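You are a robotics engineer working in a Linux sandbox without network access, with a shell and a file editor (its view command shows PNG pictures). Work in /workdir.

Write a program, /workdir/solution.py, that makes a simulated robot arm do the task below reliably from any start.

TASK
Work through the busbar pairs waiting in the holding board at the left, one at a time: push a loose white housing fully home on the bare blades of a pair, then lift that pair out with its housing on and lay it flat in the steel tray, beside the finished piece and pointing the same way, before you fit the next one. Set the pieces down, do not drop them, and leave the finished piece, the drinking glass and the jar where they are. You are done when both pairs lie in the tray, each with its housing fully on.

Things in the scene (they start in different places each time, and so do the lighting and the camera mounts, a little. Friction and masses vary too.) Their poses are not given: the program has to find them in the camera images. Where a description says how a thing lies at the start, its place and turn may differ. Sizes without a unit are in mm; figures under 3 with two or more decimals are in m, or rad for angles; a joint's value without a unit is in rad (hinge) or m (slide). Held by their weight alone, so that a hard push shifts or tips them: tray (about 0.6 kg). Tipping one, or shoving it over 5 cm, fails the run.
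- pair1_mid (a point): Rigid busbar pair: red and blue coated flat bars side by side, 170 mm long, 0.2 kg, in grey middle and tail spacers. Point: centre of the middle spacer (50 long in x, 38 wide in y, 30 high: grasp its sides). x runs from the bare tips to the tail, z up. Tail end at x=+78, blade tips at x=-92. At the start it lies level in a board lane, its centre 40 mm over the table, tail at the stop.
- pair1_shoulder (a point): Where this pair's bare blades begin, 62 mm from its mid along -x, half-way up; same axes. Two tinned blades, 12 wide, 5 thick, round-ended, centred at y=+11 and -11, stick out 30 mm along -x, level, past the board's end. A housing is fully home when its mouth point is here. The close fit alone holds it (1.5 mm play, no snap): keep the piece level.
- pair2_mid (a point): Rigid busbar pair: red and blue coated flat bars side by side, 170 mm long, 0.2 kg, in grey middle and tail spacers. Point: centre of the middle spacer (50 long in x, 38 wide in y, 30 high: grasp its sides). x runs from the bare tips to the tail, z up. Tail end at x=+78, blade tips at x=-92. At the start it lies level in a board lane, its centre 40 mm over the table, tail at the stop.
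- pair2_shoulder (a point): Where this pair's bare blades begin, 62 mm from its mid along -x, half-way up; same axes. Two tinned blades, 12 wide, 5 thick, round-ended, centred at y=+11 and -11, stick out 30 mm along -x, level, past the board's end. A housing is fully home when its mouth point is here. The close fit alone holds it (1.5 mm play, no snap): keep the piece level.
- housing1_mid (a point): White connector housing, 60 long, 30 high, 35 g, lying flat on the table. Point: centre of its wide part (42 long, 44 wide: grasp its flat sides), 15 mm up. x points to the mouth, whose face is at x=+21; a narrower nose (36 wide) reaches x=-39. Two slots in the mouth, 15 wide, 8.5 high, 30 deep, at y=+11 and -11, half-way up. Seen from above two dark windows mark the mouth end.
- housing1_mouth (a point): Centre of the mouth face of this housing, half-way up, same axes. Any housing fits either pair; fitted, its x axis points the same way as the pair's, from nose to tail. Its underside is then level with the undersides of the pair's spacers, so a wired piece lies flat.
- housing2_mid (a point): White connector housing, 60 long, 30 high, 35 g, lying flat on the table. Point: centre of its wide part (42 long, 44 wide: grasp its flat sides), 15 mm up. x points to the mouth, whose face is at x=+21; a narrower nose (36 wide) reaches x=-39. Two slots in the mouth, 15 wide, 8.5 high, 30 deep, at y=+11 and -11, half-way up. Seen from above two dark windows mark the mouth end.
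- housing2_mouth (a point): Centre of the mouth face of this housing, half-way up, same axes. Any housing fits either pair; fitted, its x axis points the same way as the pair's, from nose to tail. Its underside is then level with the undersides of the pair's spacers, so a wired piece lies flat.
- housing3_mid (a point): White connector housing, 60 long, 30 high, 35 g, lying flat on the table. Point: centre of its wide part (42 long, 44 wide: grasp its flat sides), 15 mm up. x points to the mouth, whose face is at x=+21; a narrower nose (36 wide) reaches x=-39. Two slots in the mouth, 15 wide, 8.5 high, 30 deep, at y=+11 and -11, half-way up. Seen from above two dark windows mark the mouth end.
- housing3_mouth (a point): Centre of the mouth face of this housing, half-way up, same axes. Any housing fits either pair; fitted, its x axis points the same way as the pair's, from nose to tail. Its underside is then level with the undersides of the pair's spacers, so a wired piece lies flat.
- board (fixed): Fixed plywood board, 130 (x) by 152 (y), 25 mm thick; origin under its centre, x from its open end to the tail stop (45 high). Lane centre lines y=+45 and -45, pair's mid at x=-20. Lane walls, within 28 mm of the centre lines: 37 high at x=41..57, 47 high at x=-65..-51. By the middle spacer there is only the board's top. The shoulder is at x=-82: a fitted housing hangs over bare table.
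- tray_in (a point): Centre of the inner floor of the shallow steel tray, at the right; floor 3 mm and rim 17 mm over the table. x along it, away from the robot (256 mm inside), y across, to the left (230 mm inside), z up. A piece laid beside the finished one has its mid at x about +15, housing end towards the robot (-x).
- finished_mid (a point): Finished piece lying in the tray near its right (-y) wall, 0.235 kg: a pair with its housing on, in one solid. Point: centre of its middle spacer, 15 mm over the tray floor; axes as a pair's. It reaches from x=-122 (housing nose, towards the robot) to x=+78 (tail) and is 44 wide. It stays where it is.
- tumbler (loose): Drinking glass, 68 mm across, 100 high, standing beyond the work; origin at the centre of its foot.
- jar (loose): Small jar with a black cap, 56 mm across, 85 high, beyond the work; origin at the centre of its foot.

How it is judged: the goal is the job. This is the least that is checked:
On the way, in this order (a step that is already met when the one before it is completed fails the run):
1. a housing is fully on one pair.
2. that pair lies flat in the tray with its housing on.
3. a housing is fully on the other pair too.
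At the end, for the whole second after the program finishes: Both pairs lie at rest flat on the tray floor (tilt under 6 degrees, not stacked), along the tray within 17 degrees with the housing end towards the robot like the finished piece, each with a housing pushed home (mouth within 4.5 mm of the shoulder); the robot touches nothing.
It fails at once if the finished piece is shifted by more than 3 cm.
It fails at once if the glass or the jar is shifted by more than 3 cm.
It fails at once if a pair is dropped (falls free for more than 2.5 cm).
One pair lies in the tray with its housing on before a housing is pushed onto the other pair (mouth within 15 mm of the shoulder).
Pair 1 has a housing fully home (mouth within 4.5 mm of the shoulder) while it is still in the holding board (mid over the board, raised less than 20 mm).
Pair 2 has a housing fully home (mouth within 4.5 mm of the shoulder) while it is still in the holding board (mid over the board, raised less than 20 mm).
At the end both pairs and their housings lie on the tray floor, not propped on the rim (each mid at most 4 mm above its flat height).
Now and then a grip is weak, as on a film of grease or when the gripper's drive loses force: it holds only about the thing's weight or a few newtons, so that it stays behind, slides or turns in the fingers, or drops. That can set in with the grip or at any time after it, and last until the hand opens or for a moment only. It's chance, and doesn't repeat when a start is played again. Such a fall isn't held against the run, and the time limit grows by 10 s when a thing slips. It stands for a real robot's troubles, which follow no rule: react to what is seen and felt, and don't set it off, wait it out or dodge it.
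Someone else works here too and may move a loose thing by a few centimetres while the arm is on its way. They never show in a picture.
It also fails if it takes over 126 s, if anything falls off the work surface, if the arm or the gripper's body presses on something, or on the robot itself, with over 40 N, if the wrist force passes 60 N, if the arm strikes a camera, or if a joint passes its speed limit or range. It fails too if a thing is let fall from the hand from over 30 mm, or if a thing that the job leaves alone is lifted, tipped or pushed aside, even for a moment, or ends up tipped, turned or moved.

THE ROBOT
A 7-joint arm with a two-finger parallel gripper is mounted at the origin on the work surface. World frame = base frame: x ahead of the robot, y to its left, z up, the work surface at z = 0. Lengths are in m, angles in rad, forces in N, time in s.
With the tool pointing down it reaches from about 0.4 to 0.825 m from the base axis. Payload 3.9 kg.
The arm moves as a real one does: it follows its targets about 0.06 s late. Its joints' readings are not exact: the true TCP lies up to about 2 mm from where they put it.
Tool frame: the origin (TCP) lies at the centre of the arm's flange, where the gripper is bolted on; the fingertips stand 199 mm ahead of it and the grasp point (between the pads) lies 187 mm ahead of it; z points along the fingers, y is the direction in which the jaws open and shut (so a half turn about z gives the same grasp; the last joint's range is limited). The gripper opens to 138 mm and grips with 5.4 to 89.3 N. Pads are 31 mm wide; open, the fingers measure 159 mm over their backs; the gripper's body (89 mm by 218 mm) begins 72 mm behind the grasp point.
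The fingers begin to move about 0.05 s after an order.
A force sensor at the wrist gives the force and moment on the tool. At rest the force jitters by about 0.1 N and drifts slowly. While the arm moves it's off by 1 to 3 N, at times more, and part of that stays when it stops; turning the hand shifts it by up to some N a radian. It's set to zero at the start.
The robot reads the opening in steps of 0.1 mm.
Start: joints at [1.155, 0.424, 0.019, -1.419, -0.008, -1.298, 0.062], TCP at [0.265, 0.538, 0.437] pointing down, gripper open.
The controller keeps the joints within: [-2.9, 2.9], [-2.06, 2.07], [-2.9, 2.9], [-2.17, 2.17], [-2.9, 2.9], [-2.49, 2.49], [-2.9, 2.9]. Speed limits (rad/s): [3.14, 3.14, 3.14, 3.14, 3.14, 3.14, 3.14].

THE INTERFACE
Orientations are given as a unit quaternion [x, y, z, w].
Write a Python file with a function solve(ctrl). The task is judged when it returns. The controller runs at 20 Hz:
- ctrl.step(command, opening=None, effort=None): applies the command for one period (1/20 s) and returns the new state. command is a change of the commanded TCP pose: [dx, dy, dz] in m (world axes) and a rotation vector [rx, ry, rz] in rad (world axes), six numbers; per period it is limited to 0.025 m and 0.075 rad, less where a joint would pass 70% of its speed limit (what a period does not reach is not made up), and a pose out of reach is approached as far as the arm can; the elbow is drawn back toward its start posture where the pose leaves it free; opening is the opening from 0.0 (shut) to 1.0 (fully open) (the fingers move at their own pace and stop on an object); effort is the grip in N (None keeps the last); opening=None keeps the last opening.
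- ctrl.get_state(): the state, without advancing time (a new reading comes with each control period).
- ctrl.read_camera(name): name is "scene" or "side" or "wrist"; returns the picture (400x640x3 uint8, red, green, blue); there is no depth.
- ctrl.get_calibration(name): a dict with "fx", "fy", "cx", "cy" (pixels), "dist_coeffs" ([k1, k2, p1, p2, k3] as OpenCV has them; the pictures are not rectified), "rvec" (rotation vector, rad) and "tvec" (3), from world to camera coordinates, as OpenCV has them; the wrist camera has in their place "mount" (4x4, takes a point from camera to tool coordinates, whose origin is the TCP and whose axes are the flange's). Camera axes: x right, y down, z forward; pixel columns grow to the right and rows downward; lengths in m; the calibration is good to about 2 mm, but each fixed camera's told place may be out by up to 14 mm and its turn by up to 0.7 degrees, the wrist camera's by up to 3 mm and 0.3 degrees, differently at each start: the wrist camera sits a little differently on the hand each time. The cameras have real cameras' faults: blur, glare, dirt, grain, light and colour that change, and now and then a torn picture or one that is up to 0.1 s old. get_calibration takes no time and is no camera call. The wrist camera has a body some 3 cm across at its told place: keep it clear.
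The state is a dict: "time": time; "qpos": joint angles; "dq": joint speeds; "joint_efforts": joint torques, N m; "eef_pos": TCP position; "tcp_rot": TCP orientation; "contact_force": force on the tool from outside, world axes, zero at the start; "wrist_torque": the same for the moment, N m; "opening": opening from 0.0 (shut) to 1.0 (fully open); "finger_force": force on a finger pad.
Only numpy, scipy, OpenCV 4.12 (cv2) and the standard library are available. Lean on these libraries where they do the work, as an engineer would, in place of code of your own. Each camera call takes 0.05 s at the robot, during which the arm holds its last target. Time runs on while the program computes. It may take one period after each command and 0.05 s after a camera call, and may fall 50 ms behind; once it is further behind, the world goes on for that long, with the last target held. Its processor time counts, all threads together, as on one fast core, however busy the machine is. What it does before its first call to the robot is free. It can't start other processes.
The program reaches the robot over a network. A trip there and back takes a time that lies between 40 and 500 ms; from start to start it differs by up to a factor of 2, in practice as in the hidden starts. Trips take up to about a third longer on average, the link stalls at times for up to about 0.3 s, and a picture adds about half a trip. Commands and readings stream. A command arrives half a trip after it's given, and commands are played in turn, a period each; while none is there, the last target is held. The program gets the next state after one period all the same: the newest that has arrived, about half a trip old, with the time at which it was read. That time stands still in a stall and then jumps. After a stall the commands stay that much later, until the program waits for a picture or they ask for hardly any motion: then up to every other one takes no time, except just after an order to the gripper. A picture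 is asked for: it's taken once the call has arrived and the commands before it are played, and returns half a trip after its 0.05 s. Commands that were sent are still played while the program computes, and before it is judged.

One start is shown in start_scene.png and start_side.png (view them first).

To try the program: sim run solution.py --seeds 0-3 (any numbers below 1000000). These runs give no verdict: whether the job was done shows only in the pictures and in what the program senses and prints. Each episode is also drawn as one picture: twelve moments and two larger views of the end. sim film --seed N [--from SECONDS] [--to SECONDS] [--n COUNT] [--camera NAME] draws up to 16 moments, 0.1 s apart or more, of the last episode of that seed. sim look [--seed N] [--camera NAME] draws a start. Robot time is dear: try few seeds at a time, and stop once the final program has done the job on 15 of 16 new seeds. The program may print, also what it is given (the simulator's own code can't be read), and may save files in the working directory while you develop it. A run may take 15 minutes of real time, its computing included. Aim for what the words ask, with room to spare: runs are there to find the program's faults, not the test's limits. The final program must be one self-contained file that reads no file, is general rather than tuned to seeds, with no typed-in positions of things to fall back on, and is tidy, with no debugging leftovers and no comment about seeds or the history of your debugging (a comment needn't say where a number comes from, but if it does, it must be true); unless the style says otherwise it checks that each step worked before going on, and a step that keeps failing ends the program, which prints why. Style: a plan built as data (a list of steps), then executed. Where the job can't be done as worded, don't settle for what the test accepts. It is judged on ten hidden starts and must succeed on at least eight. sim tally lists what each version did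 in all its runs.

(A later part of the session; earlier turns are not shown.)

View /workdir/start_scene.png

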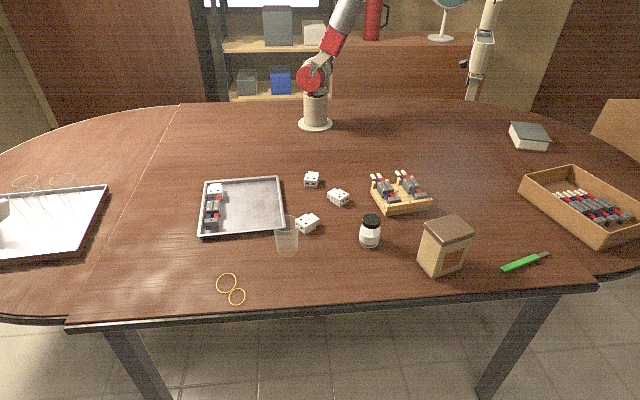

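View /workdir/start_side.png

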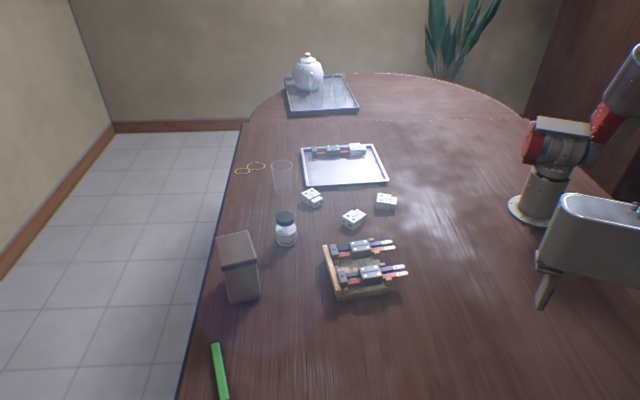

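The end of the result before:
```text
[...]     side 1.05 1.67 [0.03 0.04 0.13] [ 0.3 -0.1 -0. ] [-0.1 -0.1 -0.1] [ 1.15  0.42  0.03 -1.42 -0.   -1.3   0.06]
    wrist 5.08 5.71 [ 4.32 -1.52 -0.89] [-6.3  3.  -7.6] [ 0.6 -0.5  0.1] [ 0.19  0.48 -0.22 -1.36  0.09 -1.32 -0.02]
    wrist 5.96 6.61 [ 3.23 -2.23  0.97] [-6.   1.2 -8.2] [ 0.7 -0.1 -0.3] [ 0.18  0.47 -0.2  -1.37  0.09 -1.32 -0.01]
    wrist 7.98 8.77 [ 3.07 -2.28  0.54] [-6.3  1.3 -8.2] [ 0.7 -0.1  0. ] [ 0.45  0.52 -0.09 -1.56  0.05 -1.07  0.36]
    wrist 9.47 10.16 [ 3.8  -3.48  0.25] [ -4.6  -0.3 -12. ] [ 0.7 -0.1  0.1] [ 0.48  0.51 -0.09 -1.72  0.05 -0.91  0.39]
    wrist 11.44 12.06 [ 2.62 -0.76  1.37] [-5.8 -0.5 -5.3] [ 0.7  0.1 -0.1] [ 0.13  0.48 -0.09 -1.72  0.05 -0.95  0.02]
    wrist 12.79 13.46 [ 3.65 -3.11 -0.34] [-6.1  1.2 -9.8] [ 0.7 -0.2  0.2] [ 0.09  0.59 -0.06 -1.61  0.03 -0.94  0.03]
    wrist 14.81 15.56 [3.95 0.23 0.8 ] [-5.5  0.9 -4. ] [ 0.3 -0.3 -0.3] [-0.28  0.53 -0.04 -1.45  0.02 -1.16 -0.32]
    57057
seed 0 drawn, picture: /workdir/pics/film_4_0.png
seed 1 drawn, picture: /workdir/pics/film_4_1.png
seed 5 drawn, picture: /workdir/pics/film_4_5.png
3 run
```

```bash
cd /workdir; python3 -c "
import pickle,cv2,numpy as np
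for k in (73905,98753,57057):
    cal,shots,log=pickle.load(open(f'data/a_{k}.pkl','rb'))
    im=[s[1][...,::-1] for s in shots[3:]]
    cv2.imwrite(f'pics/m{k}.png',np.vstack([np.hstack(im[i:i+2]) for i in (0,2,4)]))
cal,shots,log=pickle.load(open(f'data/a_98753.pkl','rb'))
np.set_printoptions(suppress=True,linewidth=200)
for s in log[55:]: print(round(s['time'],2),(s['eef_pos']*1e3).round(1),(s['qpos']*1e3).round(1),s['contact_force'].round(1),round(s['opening'],3))
"
```

View /workdir/pics/m73905.png

View /workdir/pics/m98753.png

View /workdir/pics/m57057.png

```text
3.62 [499.1 154.5 440. ] [  565.2   326.9  -267.9 -1581.8    87.6 -1248.4   -37.8] [-0.  -0.5 -1.1] 1.0
3.67 [507.4 141.2 440.1] [  537.1   336.   -272.  -1569.9    91.2 -1252.    -41.8] [-0.9 -0.  -1. ] 1.0
3.71 [512.1 133.7 440.2] [  521.2   341.4  -273.9 -1562.7    93.1 -1254.1   -43.9] [-0.4 -0.2 -0.2] 1.0
3.76 [519.  122.7 440.2] [  497.6   349.8  -276.4 -1551.4    96.  -1257.6   -46.5] [ 0.4  0.1 -0.5] 1.0
3.82 [526.9 110.1 440.3] [  470.4   359.7  -278.5 -1537.8    99.1 -1261.7   -49. ] [ 0.2 -0.1 -0.3] 1.0
3.87 [533.4  99.6 440.4] [  447.5   368.4  -279.7 -1525.7   101.7 -1265.3   -50.5] [-0.9 -0.1 -0.9] 1.0
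3.89 [536.6  94.4 440.4] [  436.2   372.8  -280.  -1519.6   102.9 -1267.1   -51.1] [-1.1 -0.4 -0.2] 1.0
3.94 [542.9  84.2 440.5] [  413.9   381.5  -280.4 -1507.2   105.1 -1270.5   -51.9] [-1.5 -0.5 -2.1] 1.0
4.02 [552.   69.2 440.6] [  381.4   394.5  -280.4 -1488.6   108.1 -1275.1   -52.2] [-0.9  0.2 -0.7] 1.0
4.07 [557.5  59.3 440.6] [  360.6   402.3  -280.2 -1477.5   109.6 -1276.2   -52.3] [ 2.2  1.1 -0.6] 1.0
4.12 [561.5  49.7 441. ] [  342.1   409.1  -281.  -1466.9   109.4 -1283.6   -51.7] [-0.2 -3.5  0.7] 1.0
4.17 [565.7  42.5 441.2] [  325.9   417.   -280.3 -1454.7   112.  -1292.5   -51.8] [-1.1  0.7  0.2] 1.0
4.22 [570.1  35.3 441.1] [  310.8   425.   -280.1 -1443.4   112.9 -1296.9   -50.2] [-0.5 -0.4 -0.3] 1.0
4.27 [574.6  28.1 441.4] [  294.9   432.2  -278.5 -1432.    113.6 -1300.1   -48.6] [ 0.1 -0.2  0.3] 1.0
4.32 [578.9  21.  441.5] [  279.    439.   -276.2 -1421.4   113.8 -1301.8   -46.6] [ 0.1 -0.4 -0.4] 1.0
4.36 [582.5  15.2 441.5] [  265.6   444.6  -273.4 -1412.4   113.9 -1303.6   -44.7] [ 0.3 -0.4  1.1] 1.0
4.41 [586.7   9.5 441.6] [  252.1   451.2  -270.5 -1401.9   113.4 -1305.2   -42. ] [-0.9 -1.7  0.8] 1.0
4.47 [591.4   6.1 441.4] [  240.1   458.4  -264.5 -1390.3   114.  -1306.7   -38.9] [ 0.3  0.3 -0.2] 1.0
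4.5 [593.7   4.5 441.3] [  234.    462.1  -261.  -1384.4   113.9 -1308.6   -37.4] [0.  0.3 0.5] 1.0
4.55 [596.4   2.1 441. ] [  225.4   466.8  -256.3 -1377.1   113.8 -1311.9   -34.9] [ 0.2 -0.2  0.3] 1.0
4.6 [598.7   0.1 440.7] [  217.9   470.6  -251.7 -1371.1   113.6 -1314.1   -32.5] [-0.  -0.4  0.3] 1.0
5.17 [604.2  -1.5 439. ] [  191.2   475.4  -215.4 -1362.1    94.7 -1318.1   -17.7] [-0.7  0.  -0.2] 1.0
5.21 [604.2  -1.5 439.2] [  191.1   475.2  -215.4 -1362.     94.7 -1318.1   -17.7] [-0.6  0.1  0.3] 1.0
5.25 [604.2  -1.5 439.2] [  191.1   475.2  -215.4 -1361.9    94.7 -1318.1   -17.7] [-0.7  0.1  0.2] 1.0
5.3 [604.2  -1.6 439. ] [  190.9   475.4  -215.4 -1362.1    94.7 -1318.2   -17.7] [-0.8 -0.  -0.1] 1.0
5.8 [603.6  -2.1 441.2] [  180.    468.5  -198.7 -1364.5    85.9 -1317.7   -11.2] [-0.7 -0.  -0.1] 1.0
5.85 [603.5  -2.2 441. ] [  180.1   468.4  -198.7 -1365.1    85.9 -1317.5   -11.2] [-0.9 -0.  -0. ] 1.0
5.9 [603.4  -2.2 440.9] [  180.    468.3  -198.7 -1365.5    85.9 -1317.1   -11.2] [-0.7 -0.   0. ] 1.0
5.93 [603.4  -2.2 440.8] [  180.1   468.3  -198.7 -1365.7    85.9 -1317.1   -11.2] [-0.8 -0.  -0. ] 1.0
5.98 [603.3  -2.2 440.8] [  180.1   468.3  -198.7 -1365.9    85.9 -1317.    -11.2] [-1.  -0.1  0. ] 1.0
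6.05 [603.2  -2.2 440.6] [  179.9   468.1  -198.3 -1366.4    85.6 -1316.7   -10.8] [-0.7 -0.4  0.4] 1.0
6.09 [603.1  -1.9 440.3] [  179.1   467.6  -196.3 -1367.7    84.5 -1315.6    -9. ] [-0.5 -0.3  0. ] 0.978
6.12 [603.   -1.6 440.1] [  179.1   467.2  -195.1 -1368.8    83.6 -1314.9    -7.6] [-0.9 -0.5  0.6] 0.946
6.17 [602.5  -0.2 438.9] [  179.8   466.1  -191.8 -1373.1    81.6 -1310.7    -1.9] [-0.3 -1.1  0.8] 0.863
6.24 [601.    5.8 435. ] [  186.9   464.2  -186.1 -1385.1    78.1 -1300.4    12. ] [-0.7 -1.1  1. ] 0.722
6.29 [599.7  12.8 431.2] [  196.1   463.1  -181.3 -1395.8    76.8 -1290.7    24.6] [-0.  -1.3  0.3] 0.626
6.34 [598.1  21.5 426.7] [  207.9   462.3  -176.4 -1407.9    75.5 -1279.3    39.4] [-1.3 -0.7 -0.3] 0.577
6.38 [596.6  29.4 422.5] [  219.2   461.8  -172.4 -1418.9    74.2 -1268.8    53.2] [-1.  -0.2 -0. ] 0.561
6.43 [594.6  39.7 416.9] [  234.    461.7  -167.6 -1432.7    72.5 -1255.     71.5] [-0.   0.1  0.6] 0.554
6.48 [592.4  50.7 411.1] [  250.1   461.9  -162.8 -1446.9    70.9 -1240.2    91.1] [-0.5 -0.8 -0.8] 0.551
6.53 [589.8  62.4 405.5] [  267.3   461.8  -157.8 -1461.     69.3 -1225.    112. ] [-0.6 -0.1 -0.1] 0.55
6.6 [586.3  78.2 399.9] [  291.5   462.4  -152.8 -1473.9    68.6 -1214.    133.6] [-1.2  0.3 -1.3] 0.55
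6.63 [584.5  85.8 398.2] [  303.    461.2  -150.  -1479.9    67.7 -1207.1   144.1] [-0.8  0.4  1.4] 0.55
6.68 [582.2  96.1 393.6] [  318.9   461.7  -146.  -1490.8    65.2 -1192.3   164.3] [-1.3 -2.1  1. ] 0.55
6.76 [578.8 111.9 384.8] [  342.    465.6  -139.2 -1507.2    63.5 -1170.    195. ] [-0.4 -0.4  0.7] 0.55
6.8 [576.9 120.9 379.7] [  354.9   468.7  -135.2 -1515.6    62.2 -1157.8   213.4] [-1.3  0.3 -0.8] 0.55
6.84 [575.  130.  374.1] [  367.9   472.8  -131.  -1523.6    61.2 -1145.7   231.7] [-0.6  0.6 -1.5] 0.55
6.9 [572.4 143.  366.5] [  386.3   479.   -125.3 -1533.5    59.7 -1129.9   256.3] [-0.6 -0.3 -0.8] 0.55
6.95 [570.2 154.1 360.5] [  402.3   484.5  -120.5 -1540.3    58.5 -1117.3   276.3] [-1.9  0.4  0.1] 0.55
6.99 [568.3 163.3 355.8] [  415.4   489.2  -116.8 -1545.1    57.5 -1107.7   291.8] [-0.6 -0.1 -0.5] 0.55
7.04 [566.  174.1 350.6] [  431.    494.7  -112.6 -1549.9    56.2 -1097.4   308.8] [-0.1  0.5 -0.6] 0.55
7.08 [564.  182.9 346.7] [  443.6   499.   -109.  -1553.1    55.2 -1089.9   321.5] [-0.9  0.3  0.1] 0.55
7.13 [562.3 191.4 342.5] [  454.    503.9  -104.1 -1555.9    55.6 -1081.8   334.2] [-1.8  3.2  0.6] 0.55
7.62 [563.1 198.  330.9] [  455.4   518.8   -90.7 -1562.2    45.  -1065.    362.6] [-0.9  0.  -0. ] 0.55
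7.67 [563.2 197.8 330.8] [  455.1   519.    -90.6 -1562.2    45.  -1065.    362.6] [-0.7 -0.2  0. ] 0.55
7.78 [563.2 197.7 330.6] [  454.8   519.3   -90.4 -1562.3    45.1 -1065.    362.6] [-0.7  0.   0.2] 0.55
7.83 [563.3 197.7 330.6] [  454.7   519.3   -90.4 -1562.3    45.1 -1065.    362.6] [-0.7  0.2  0.2] 0.55
7.89 [563.3 197.6 330.5] [  454.6   519.4   -90.4 -1562.3    45.1 -1065.    362.6] [-0.7 -0.   0.1] 0.55
7.94 [563.3 197.6 330.5] [  454.6   519.4   -90.3 -1562.3    45.1 -1065.    362.6] [-0.6 -0.   0.1] 0.55
7.97 [563.2 197.6 330.4] [  454.5   519.3   -90.2 -1562.5    45.  -1064.7   362.6] [-0.2  0.1  0.9] 0.55
8.03 [562.6 197.5 329.4] [  454.4   519.2   -89.6 -1565.5    45.  -1062.4   363.3] [-0.7  0.6  0.6] 0.55
8.07 [561.4 197.3 327.1] [  454.5   519.2   -89.  -1571.9    45.  -1055.3   364.5] [0.4 1.2 0.9] 0.55
8.12 [558.8 196.5 322.6] [  455.2   518.9   -88.9 -1585.4    44.5 -1042.1   366.5] [1.4 0.4 1.7] 0.55
8.2 [551.8 194.3 311.4] [  457.1   519.5   -88.8 -1617.     44.7 -1015.    370.3] [-0.5  1.1 -0.7] 0.55
8.22 [550.  193.8 308.8] [  457.6   519.4   -88.8 -1624.8    44.7 -1008.    371.3] [-0.6  0.7 -1. ] 0.55
8.26 [545.7 192.5 302.3] [  459.    519.2   -88.9 -1644.3    44.7  -989.7   373.8] [-0.9 -0.3  0.2] 0.55
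8.33 [537.3 191.3 290.8] [  463.7   519.4   -89.1 -1678.7    44.6  -957.5   378.4] [-1.2 -1.1 -0.7] 0.55
8.88 [524.4 195.5 279.9] [  477.7   512.7   -85.6 -1722.9    46.3  -910.8   387.3] [-0.7 -0.1  0.2] 0.55
8.93 [524.4 195.4 280.1] [  477.5   512.3   -85.6 -1723.     46.3  -910.9   387.3] [-1. -0.  0.] 0.55
8.97 [524.4 195.5 280.3] [  477.5   512.    -85.5 -1722.9    46.3  -910.8   387.3] [-0.9 -0.  -0. ] 0.55
9.03 [524.3 195.7 280.4] [  477.9   511.8   -85.4 -1723.     46.3  -910.9   387.3] [-0.7 -0.2 -0.1] 0.55
9.08 [524.1 196.  280.5] [  478.5   511.7   -85.4 -1722.9    46.3  -910.9   387.3] [-0.6 -0.2 -0. ] 0.55
9.13 [523.9 196.5 280.5] [  479.3   511.6   -85.3 -1723.     46.4  -911.3   387.3] [-0.9 -0.   0.2] 0.55
9.18 [523.7 196.9 280.6] [  479.9   511.4   -85.  -1723.     46.4  -911.6   387.3] [-0.7 -0.  -0.1] 0.55
9.21 [523.6 197.1 280.7] [  480.    511.1   -84.7 -1723.1    46.4  -911.6   387.3] [-0.7  0.1  0.5] 0.55
9.26 [523.2 197.1 280.9] [  480.1   509.8   -84.3 -1724.7    46.3  -909.2   382.6] [ 0.4  0.5 -0. ] 0.55
9.32 [522.3 195.6 281.4] [  475.8   506.7   -81.8 -1727.9    48.1  -910.2   370. ] [-3.4  6.5 -0.5] 0.55
9.37 [523.8 187.5 282.1] [  462.3   503.7   -82.5 -1731.     46.8  -910.    355.8] [-1.3  1.4 -0. ] 0.55
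9.43 [526.4 172.8 283.4] [  436.7   498.7   -83.1 -1735.8    46.4  -910.6   333.2] [-0.9  0.7  0.3] 0.55
9.48 [528.2 161.9 284.4] [  417.1   494.9   -83.  -1739.3    46.5  -911.2   312.8] [-1.1  1.  -0.6] 0.55
9.53 [529.9 150.7 285.6] [  397.5   491.    -83.7 -1742.2    46.5  -912.    290.1] [-1.4  0.7 -0.2] 0.55
9.58 [532.1 138.  287. ] [  374.9   487.3   -84.3 -1744.4    46.6  -913.3   265.5] [-1.   2.1  1.2] 0.55
9.63 [534.5 123.6 288.5] [  350.4   484.    -86.5 -1745.8    46.4  -914.9   239.9] [-1.4 -0.2  0.1] 0.55
9.68 [536.8 108.9 289.9] [  325.1   481.2   -88.6 -1746.4    46.3  -917.2   213.5] [-0.2 -0.7  0.3] 0.55
9.73 [539.1  94.3 291.3] [  299.7   478.9   -90.3 -1746.2    46.3  -919.5   186.9] [ 0.4 -0.2  0.5] 0.55
9.78 [540.8  79.9 292.3] [  274.4   477.3   -91.7 -1746.3    46.3  -922.5   160.6] [-0.4 -0.7  1.4] 0.55
9.82 [541.8  67.9 292.8] [  253.4   476.4   -92.7 -1746.3    46.5  -925.3   139.2] [0.3 0.1 1. ] 0.55
9.88 [542.9  53.8 293.1] [  228.1   475.9   -93.6 -1746.2    47.   -928.6   114.9] [-0.  -0.4  1. ] 0.55
9.92 [543.5  42.2 293.3] [  207.2   475.9   -94.2 -1745.8    47.3  -932.3    95.9] [-1.3  0.1 -0.7] 0.55
9.97 [544.6  28.5 294.1] [  182.6   476.    -95.1 -1743.2    47.5  -937.5    76. ] [-1.5  0.4 -1.1] 0.55
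10.03 [545.7  15.3 295.9] [  164.5   475.6  -102.5 -1739.8    47.4  -938.8    58.7] [-0.7 -0.8  0. ] 0.55
10.08 [547.4   6.9 297.1] [  147.    475.9  -100.3 -1735.2    47.1  -942.5    43.1] [ 0.1 -1.7 -0.2] 0.55
10.67 [552.8   1.2 301.5] [  130.3   475.9   -93.9 -1720.6    47.2  -946.8    21.7] [-0.7  0.4  0. ] 0.55
10.72 [552.8   0.1 301.5] [  128.5   475.9   -93.9 -1720.6    46.3  -946.8    22.1] [-0.8 -0.1 -0.1] 0.55
10.78 [552.9  -0.7 301.6] [  127.1   475.9   -93.9 -1720.4    46.1  -946.8    22.2] [-0.7  0.1 -0. ] 0.55
10.81 [552.9  -1.2 301.6] [  126.3   475.9   -93.9 -1720.4    46.   -946.8    22.3] [-0.8  0.  -0.1] 0.55
10.86 [552.9  -1.7 301.6] [  125.3   475.9   -93.9 -1720.3    45.9  -946.8    22.3] [-0.6  0.1  0.2] 0.55
10.92 [553.   -2.2 301.6] [  124.3   476.1   -93.6 -1719.9    45.6  -947.6    22.5] [-0.7 -0.2  0.2] 0.55
10.96 [553.5  -2.3 301.3] [  123.1   477.8   -92.6 -1717.8    45.2  -951.     22.8] [-0.8  0.2  1.4] 0.55
11.01 [554.   -2.4 300.4] [  122.2   479.5   -91.8 -1717.6    45.2  -949.2    23. ] [-0.7 -0.2 -1.1] 0.55
11.04 [554.7  -2.4 300.2] [  121.5   481.9   -90.9 -1714.1    44.7  -955.     23.2] [-3.5 -0.4  2.7] 0.55
11.09 [558.8  -1.9 297.7] [  119.5   491.3   -88.1 -1705.6    44.   -954.6    23.5] [-4.1 -0.3  2.7] 0.55
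11.13 [564.1  -1.5 294.2] [  116.6   503.1   -84.6 -1695.4    43.7  -951.6    24.1] [-1.1  0.6 -0. ] 0.55
11.17 [568.7  -1.6 291.3] [  113.7   513.5   -81.9 -1685.9    42.9  -950.2    24.6] [-1.3  0.1  0.1] 0.55
11.22 [576.2  -1.8 286.7] [  109.2   530.4   -77.7 -1670.1    41.4  -948.5    25.3] [-0.7  0.4  0.4] 0.55
11.28 [586.3  -2.  280.3] [  103.3   552.8   -72.1 -1648.8    39.6  -945.7    26.5] [-0.6  0.7 -0. ] 0.55
11.85 [603.6  -5.5 269.8] [   85.3   589.9   -57.5 -1611.6    31.7  -942.3    32.2] [-0.7 -0.2  0.3] 0.55
11.9 [603.5  -4.8 269.7] [   86.3   590.    -57.5 -1611.7    31.7  -942.4    32.3] [-0.8  0.   0. ] 0.55
11.93 [603.6  -4.5 269.8] [   86.9   590.    -57.5 -1611.6    31.6  -942.7    32.3] [-0.5 -0.2  0.3] 0.55
11.98 [603.5  -3.9 269.8] [   87.9   589.9   -57.5 -1611.6    31.7  -942.8    32.3] [-0.4 -0.4  0.1] 0.55
12.03 [603.5  -3.4 269.7] [   88.7   590.    -57.5 -1611.7    31.7  -943.1    32.3] [-0.5 -0.1 -0.1] 0.55
12.08 [603.5  -3.  269.8] [   89.3   589.9   -57.5 -1611.6    31.7  -943.1    32.3] [-0.4 -0.2 -0.1] 0.55
12.14 [603.5  -2.6 269.7] [   89.5   590.    -56.7 -1611.6    31.7  -943.6    32.2] [-0.6  0.2 -0. ] 0.55
12.19 [603.4  -2.2 269.6] [   89.5   590.    -56.1 -1611.6    31.7  -944.6    31.3] [-0.7  0.3  0.1] 0.55
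12.23 [603.1  -2.1 269.8] [   89.4   589.6   -55.6 -1611.7    31.4  -946.3    26.6] [-0.3  0.5 -0.6] 0.55
12.29 [602.3  -2.9 271.6] [   85.5   586.3   -52.6 -1611.8    32.8  -951.6    15.3] [-1.   6.8 -0.7] 0.55
12.34 [601.7 -10.1 274.3] [   74.    582.    -52.9 -1611.4    31.3  -955.2     5.3] [ 0.9  1.3 -0.5] 0.55
12.41 [600.4 -23.8 279.1] [   52.    575.3   -53.3 -1609.6    29.3  -964.7   -12.7] [-1.3 -0.   0.2] 0.55
12.46 [599.7 -34.5 283.7] [   33.9   569.3   -53.2 -1606.4    29.1  -972.6   -29.1] [-0.6  1.2  0.3] 0.55
12.47 [599.4 -38.4 285.3] [   27.6   567.3   -53.2 -1605.2    29.   -975.3   -35. ] [-1.1  0.6 -0.3] 0.55
12.53 [598.5 -50.4 290.3] [    7.5   561.5   -53.3 -1600.7    28.5  -984.8   -53.9] [-0.9  0.4  0.7] 0.55
12.6 [596.9 -69.6 298. ] [  -24.5   553.5   -53.4 -1592.2    27.9 -1001.2   -84.7] [-0.8  0.9  0.4] 0.55
12.63 [596.2 -78.4 301.6] [  -39.2   550.1   -53.4 -1587.5    27.7 -1009.    -99.1] [-0.7  0.2  0.7] 0.55
12.68 [595.2 -89.7 306.2] [  -58.1   546.3   -53.4 -1580.9    27.4 -1019.3  -117.6] [-0.7  0.5  1.3] 0.55
12.74 [ 593.7 -108.1  313.8] [  -88.8   540.9   -53.5 -1568.5    26.8 -1036.7  -147.5] [-1.5 -0.9  1.1] 0.55
12.79 [ 592.5 -121.9  319.4] [ -111.9   537.7   -53.5 -1558.     26.3 -1050.2  -169.8] [-1.1 -0.7  0.7] 0.55
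12.86 [ 590.9 -140.2  326.8] [ -142.3   534.5   -53.5 -1542.6    25.7 -1068.4  -199. ] [-0.6 -0.1 -0.3] 0.55
12.9 [ 589.8 -151.5  331.2] [ -161.    533.1   -53.5 -1532.5    25.3 -1079.8  -216.4] [1.  0.2 0.4] 0.55
12.94 [ 588.7 -162.7  335.5] [ -179.4   532.2   -53.5 -1522.1    24.9 -1090.9  -233. ] [0.4 0.6 0.9] 0.55
13.0 [ 587.  -178.2  341.1] [ -204.8   531.6   -53.5 -1507.5    24.2 -1105.7  -254.6] [-0.7 -1.   1.2] 0.55
13.05 [ 585.2 -191.2  345.6] [ -226.1   531.6   -53.5 -1495.5    23.6 -1117.6  -271.2] [-0.9  0.3  0.7] 0.55
13.09 [ 583.5 -201.8  349. ] [ -242.8   531.7   -54.2 -1486.1    22.5 -1126.5  -283.2] [-0.8 -0.  -0. ] 0.55
13.14 [ 581.6 -211.9  353. ] [ -257.1   531.6   -56.8 -1476.     20.6 -1136.5  -295.9] [-1.5 -0.9  1.1] 0.55
13.2 [ 580.9 -219.5  356.9] [ -269.9   531.5   -56.  -1465.5    20.4 -1146.   -307.7] [-1.2 -1.6  1.2] 0.55
```

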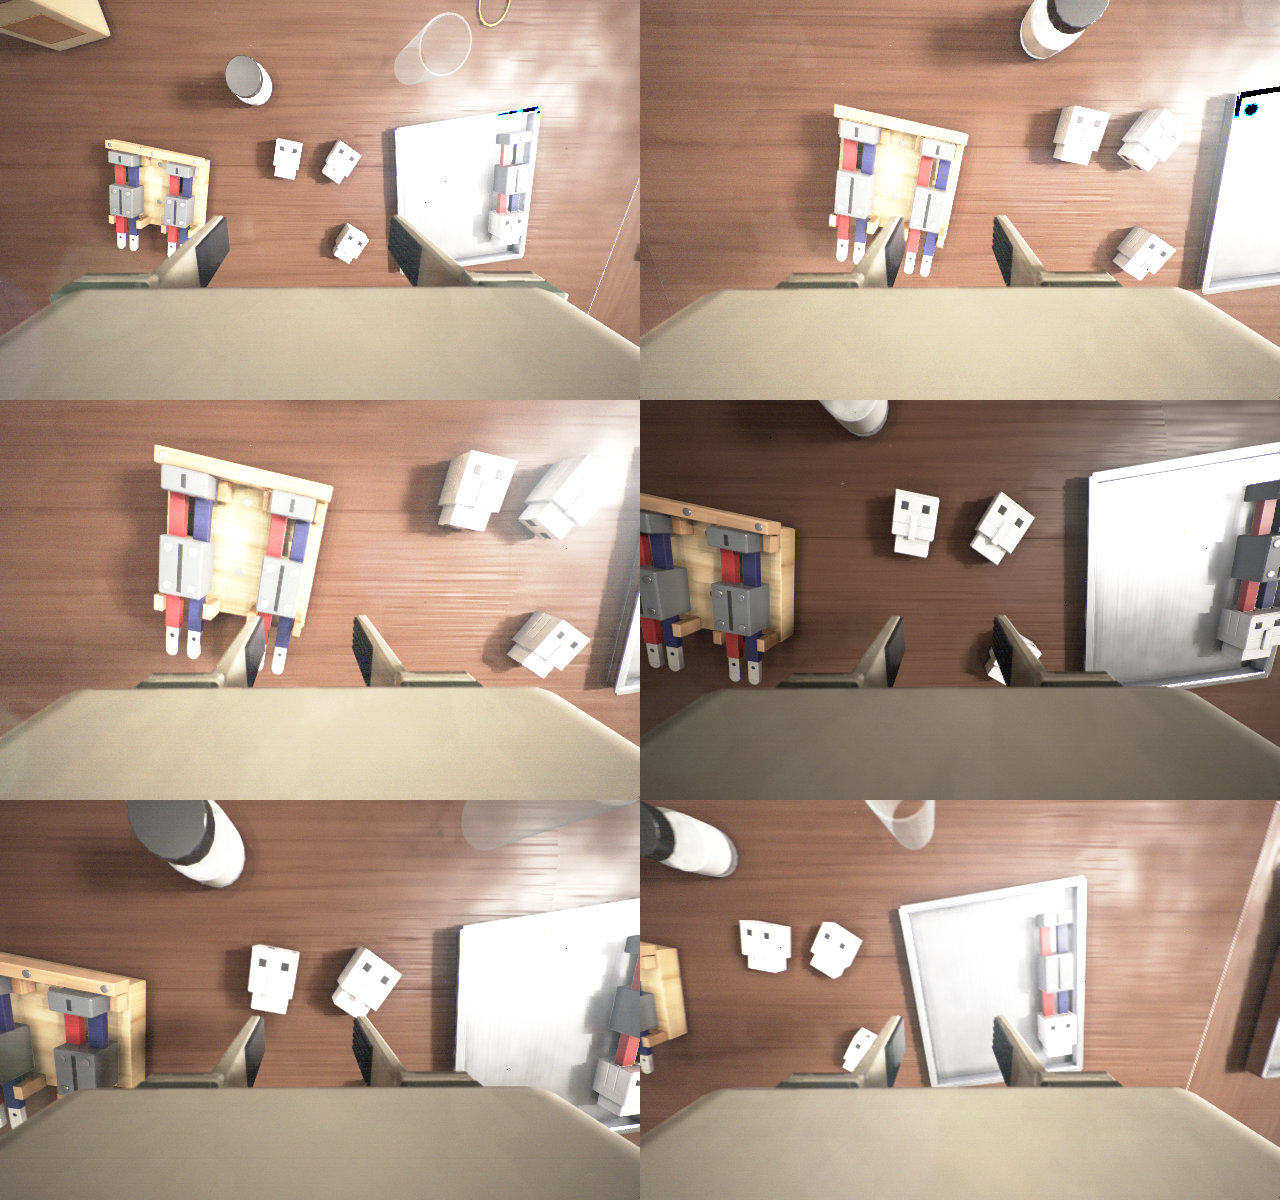

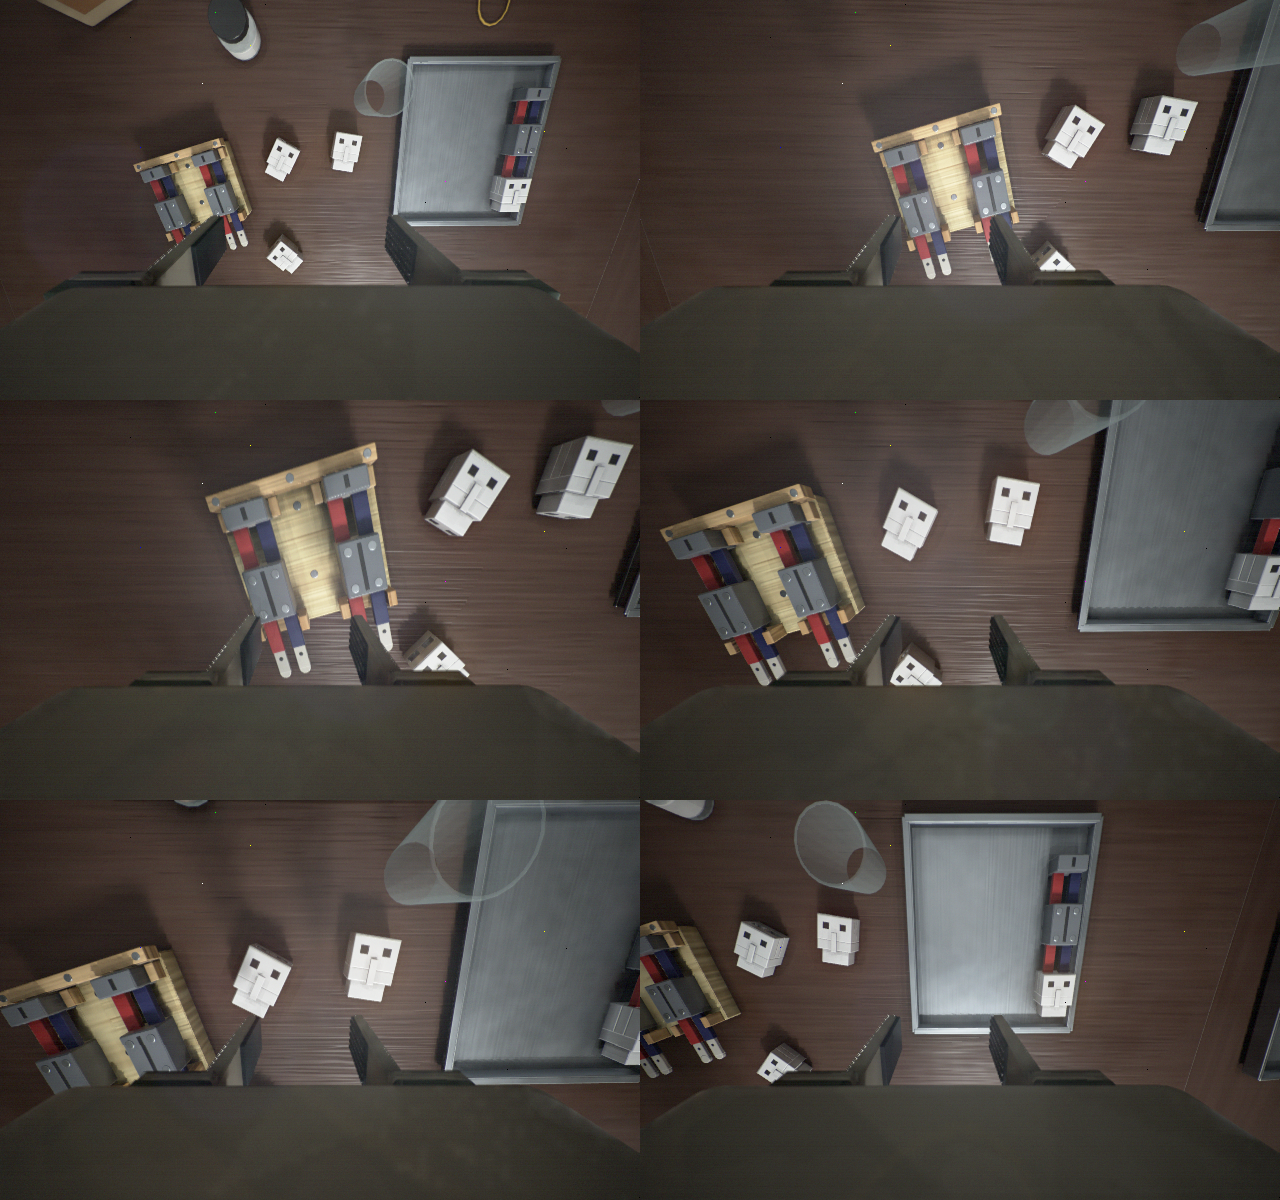

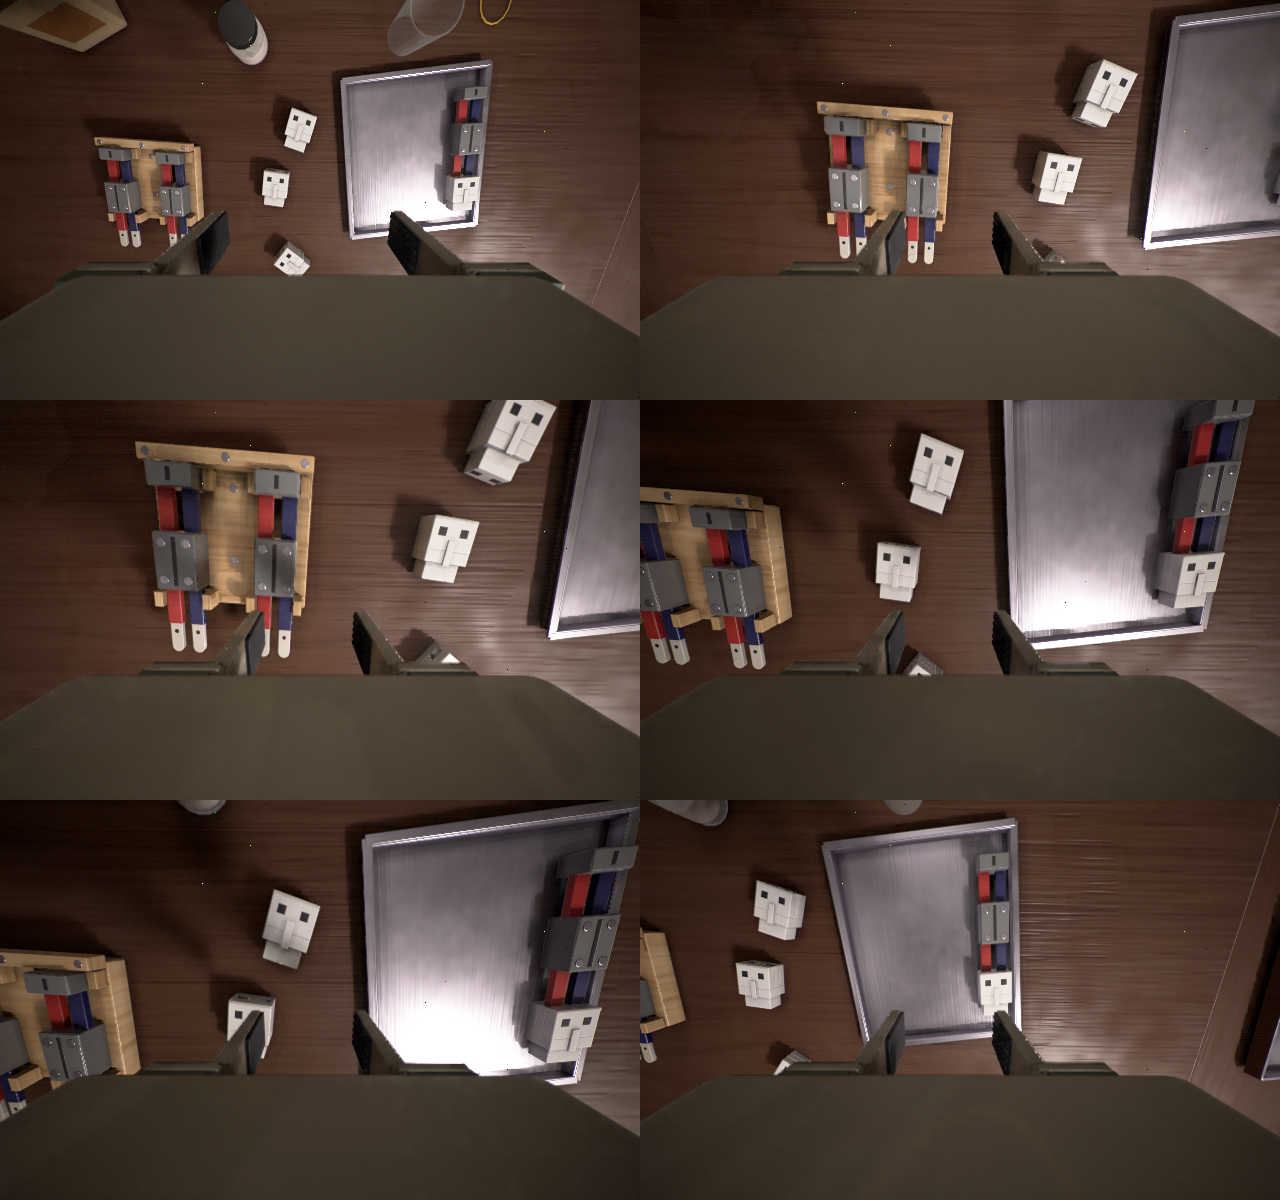

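```bash
cd /workdir; cat > u.py <<'E'
import numpy as np, cv2, pickle
from scipy.spatial.transform import Rotation as R
def campose(cal,s):
    T=np.eye(4);T[:3,:3]=R.from_quat(s['tcp_rot']).as_matrix();T[:3,3]=s['eef_pos'];return T@cal['mount']
def K(c): return np.array([[c['fx'],0,c['cx']],[0,c['fy'],c['cy']],[0,0,1]])
def back(cal,s,uv,z):
    T=campose(cal,s);d=T[:3,:3]@np.linalg.inv(K(cal))@np.r_[uv,1];return T[:3,3]+d*(z-T[2,3])/d[2]
def ortho(cal,s,im,c,yaw,z,w,h,res):
    P=K(cal)@np.linalg.inv(campose(cal,s))[:3]
    ex=np.array([np.cos(yaw),np.sin(yaw),0,0]);ey=np.array([-np.sin(yaw),np.cos(yaw),0,0])
    o=np.r_[c[:2],z,1]-ex*w/2+ey*h/2
    H=P@np.c_[ex*res,-ey*res,o]
    return cv2.warpPerspective(im,H,(int(w/res),int(h/res)),flags=cv2.INTER_CUBIC|cv2.WARP_INVERSE_MAP)
def grid(o,res,step=.01):
    o=o.copy();h,w=o.shape[:2]
    for k in range(-20,21):
        x=int(w/2+k*step/res);y=int(h/2+k*step/res)
        for j in range(-20,21):
            cv2.circle(o,(x,int(h/2+j*step/res)),2 if k and j else 3,(0,255,0),-1)
    return o
E
python3 -c "
from u import *
cal,shots,log=pickle.load(open('data/a_57057.pkl','rb'));c=cal['wrist']
out=[]
for i,uv in ((5,(274,164)),):
  _,im,s=shots[i];p=back(c,s,uv,.055);print(p)
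  for z in (.055,.043): out.append(grid(ortho(c,s,im,p,-.05,z,.22,.07,.00015),.00015))
_,im,s=shots[6];p=back(c,s,(257,168),.03);a=grid(ortho(c,s,im,p,-.06,.03,.11,.07,.00015),.00015)
_,im,s=shots[7];p=back(c,s,(291,125),.03);b=grid(ortho(c,s,im,p,-.26,.03,.11,.07,.00015),.00015)
out.append(np.hstack([a,b]))
cv2.imwrite('pics/m.png',np.vstack([o[:,:1466] for o in out])[...,::-1])
"
```

View /workdir/pics/m.png

```text
[0.57406699 0.22464385 0.055     ]
```

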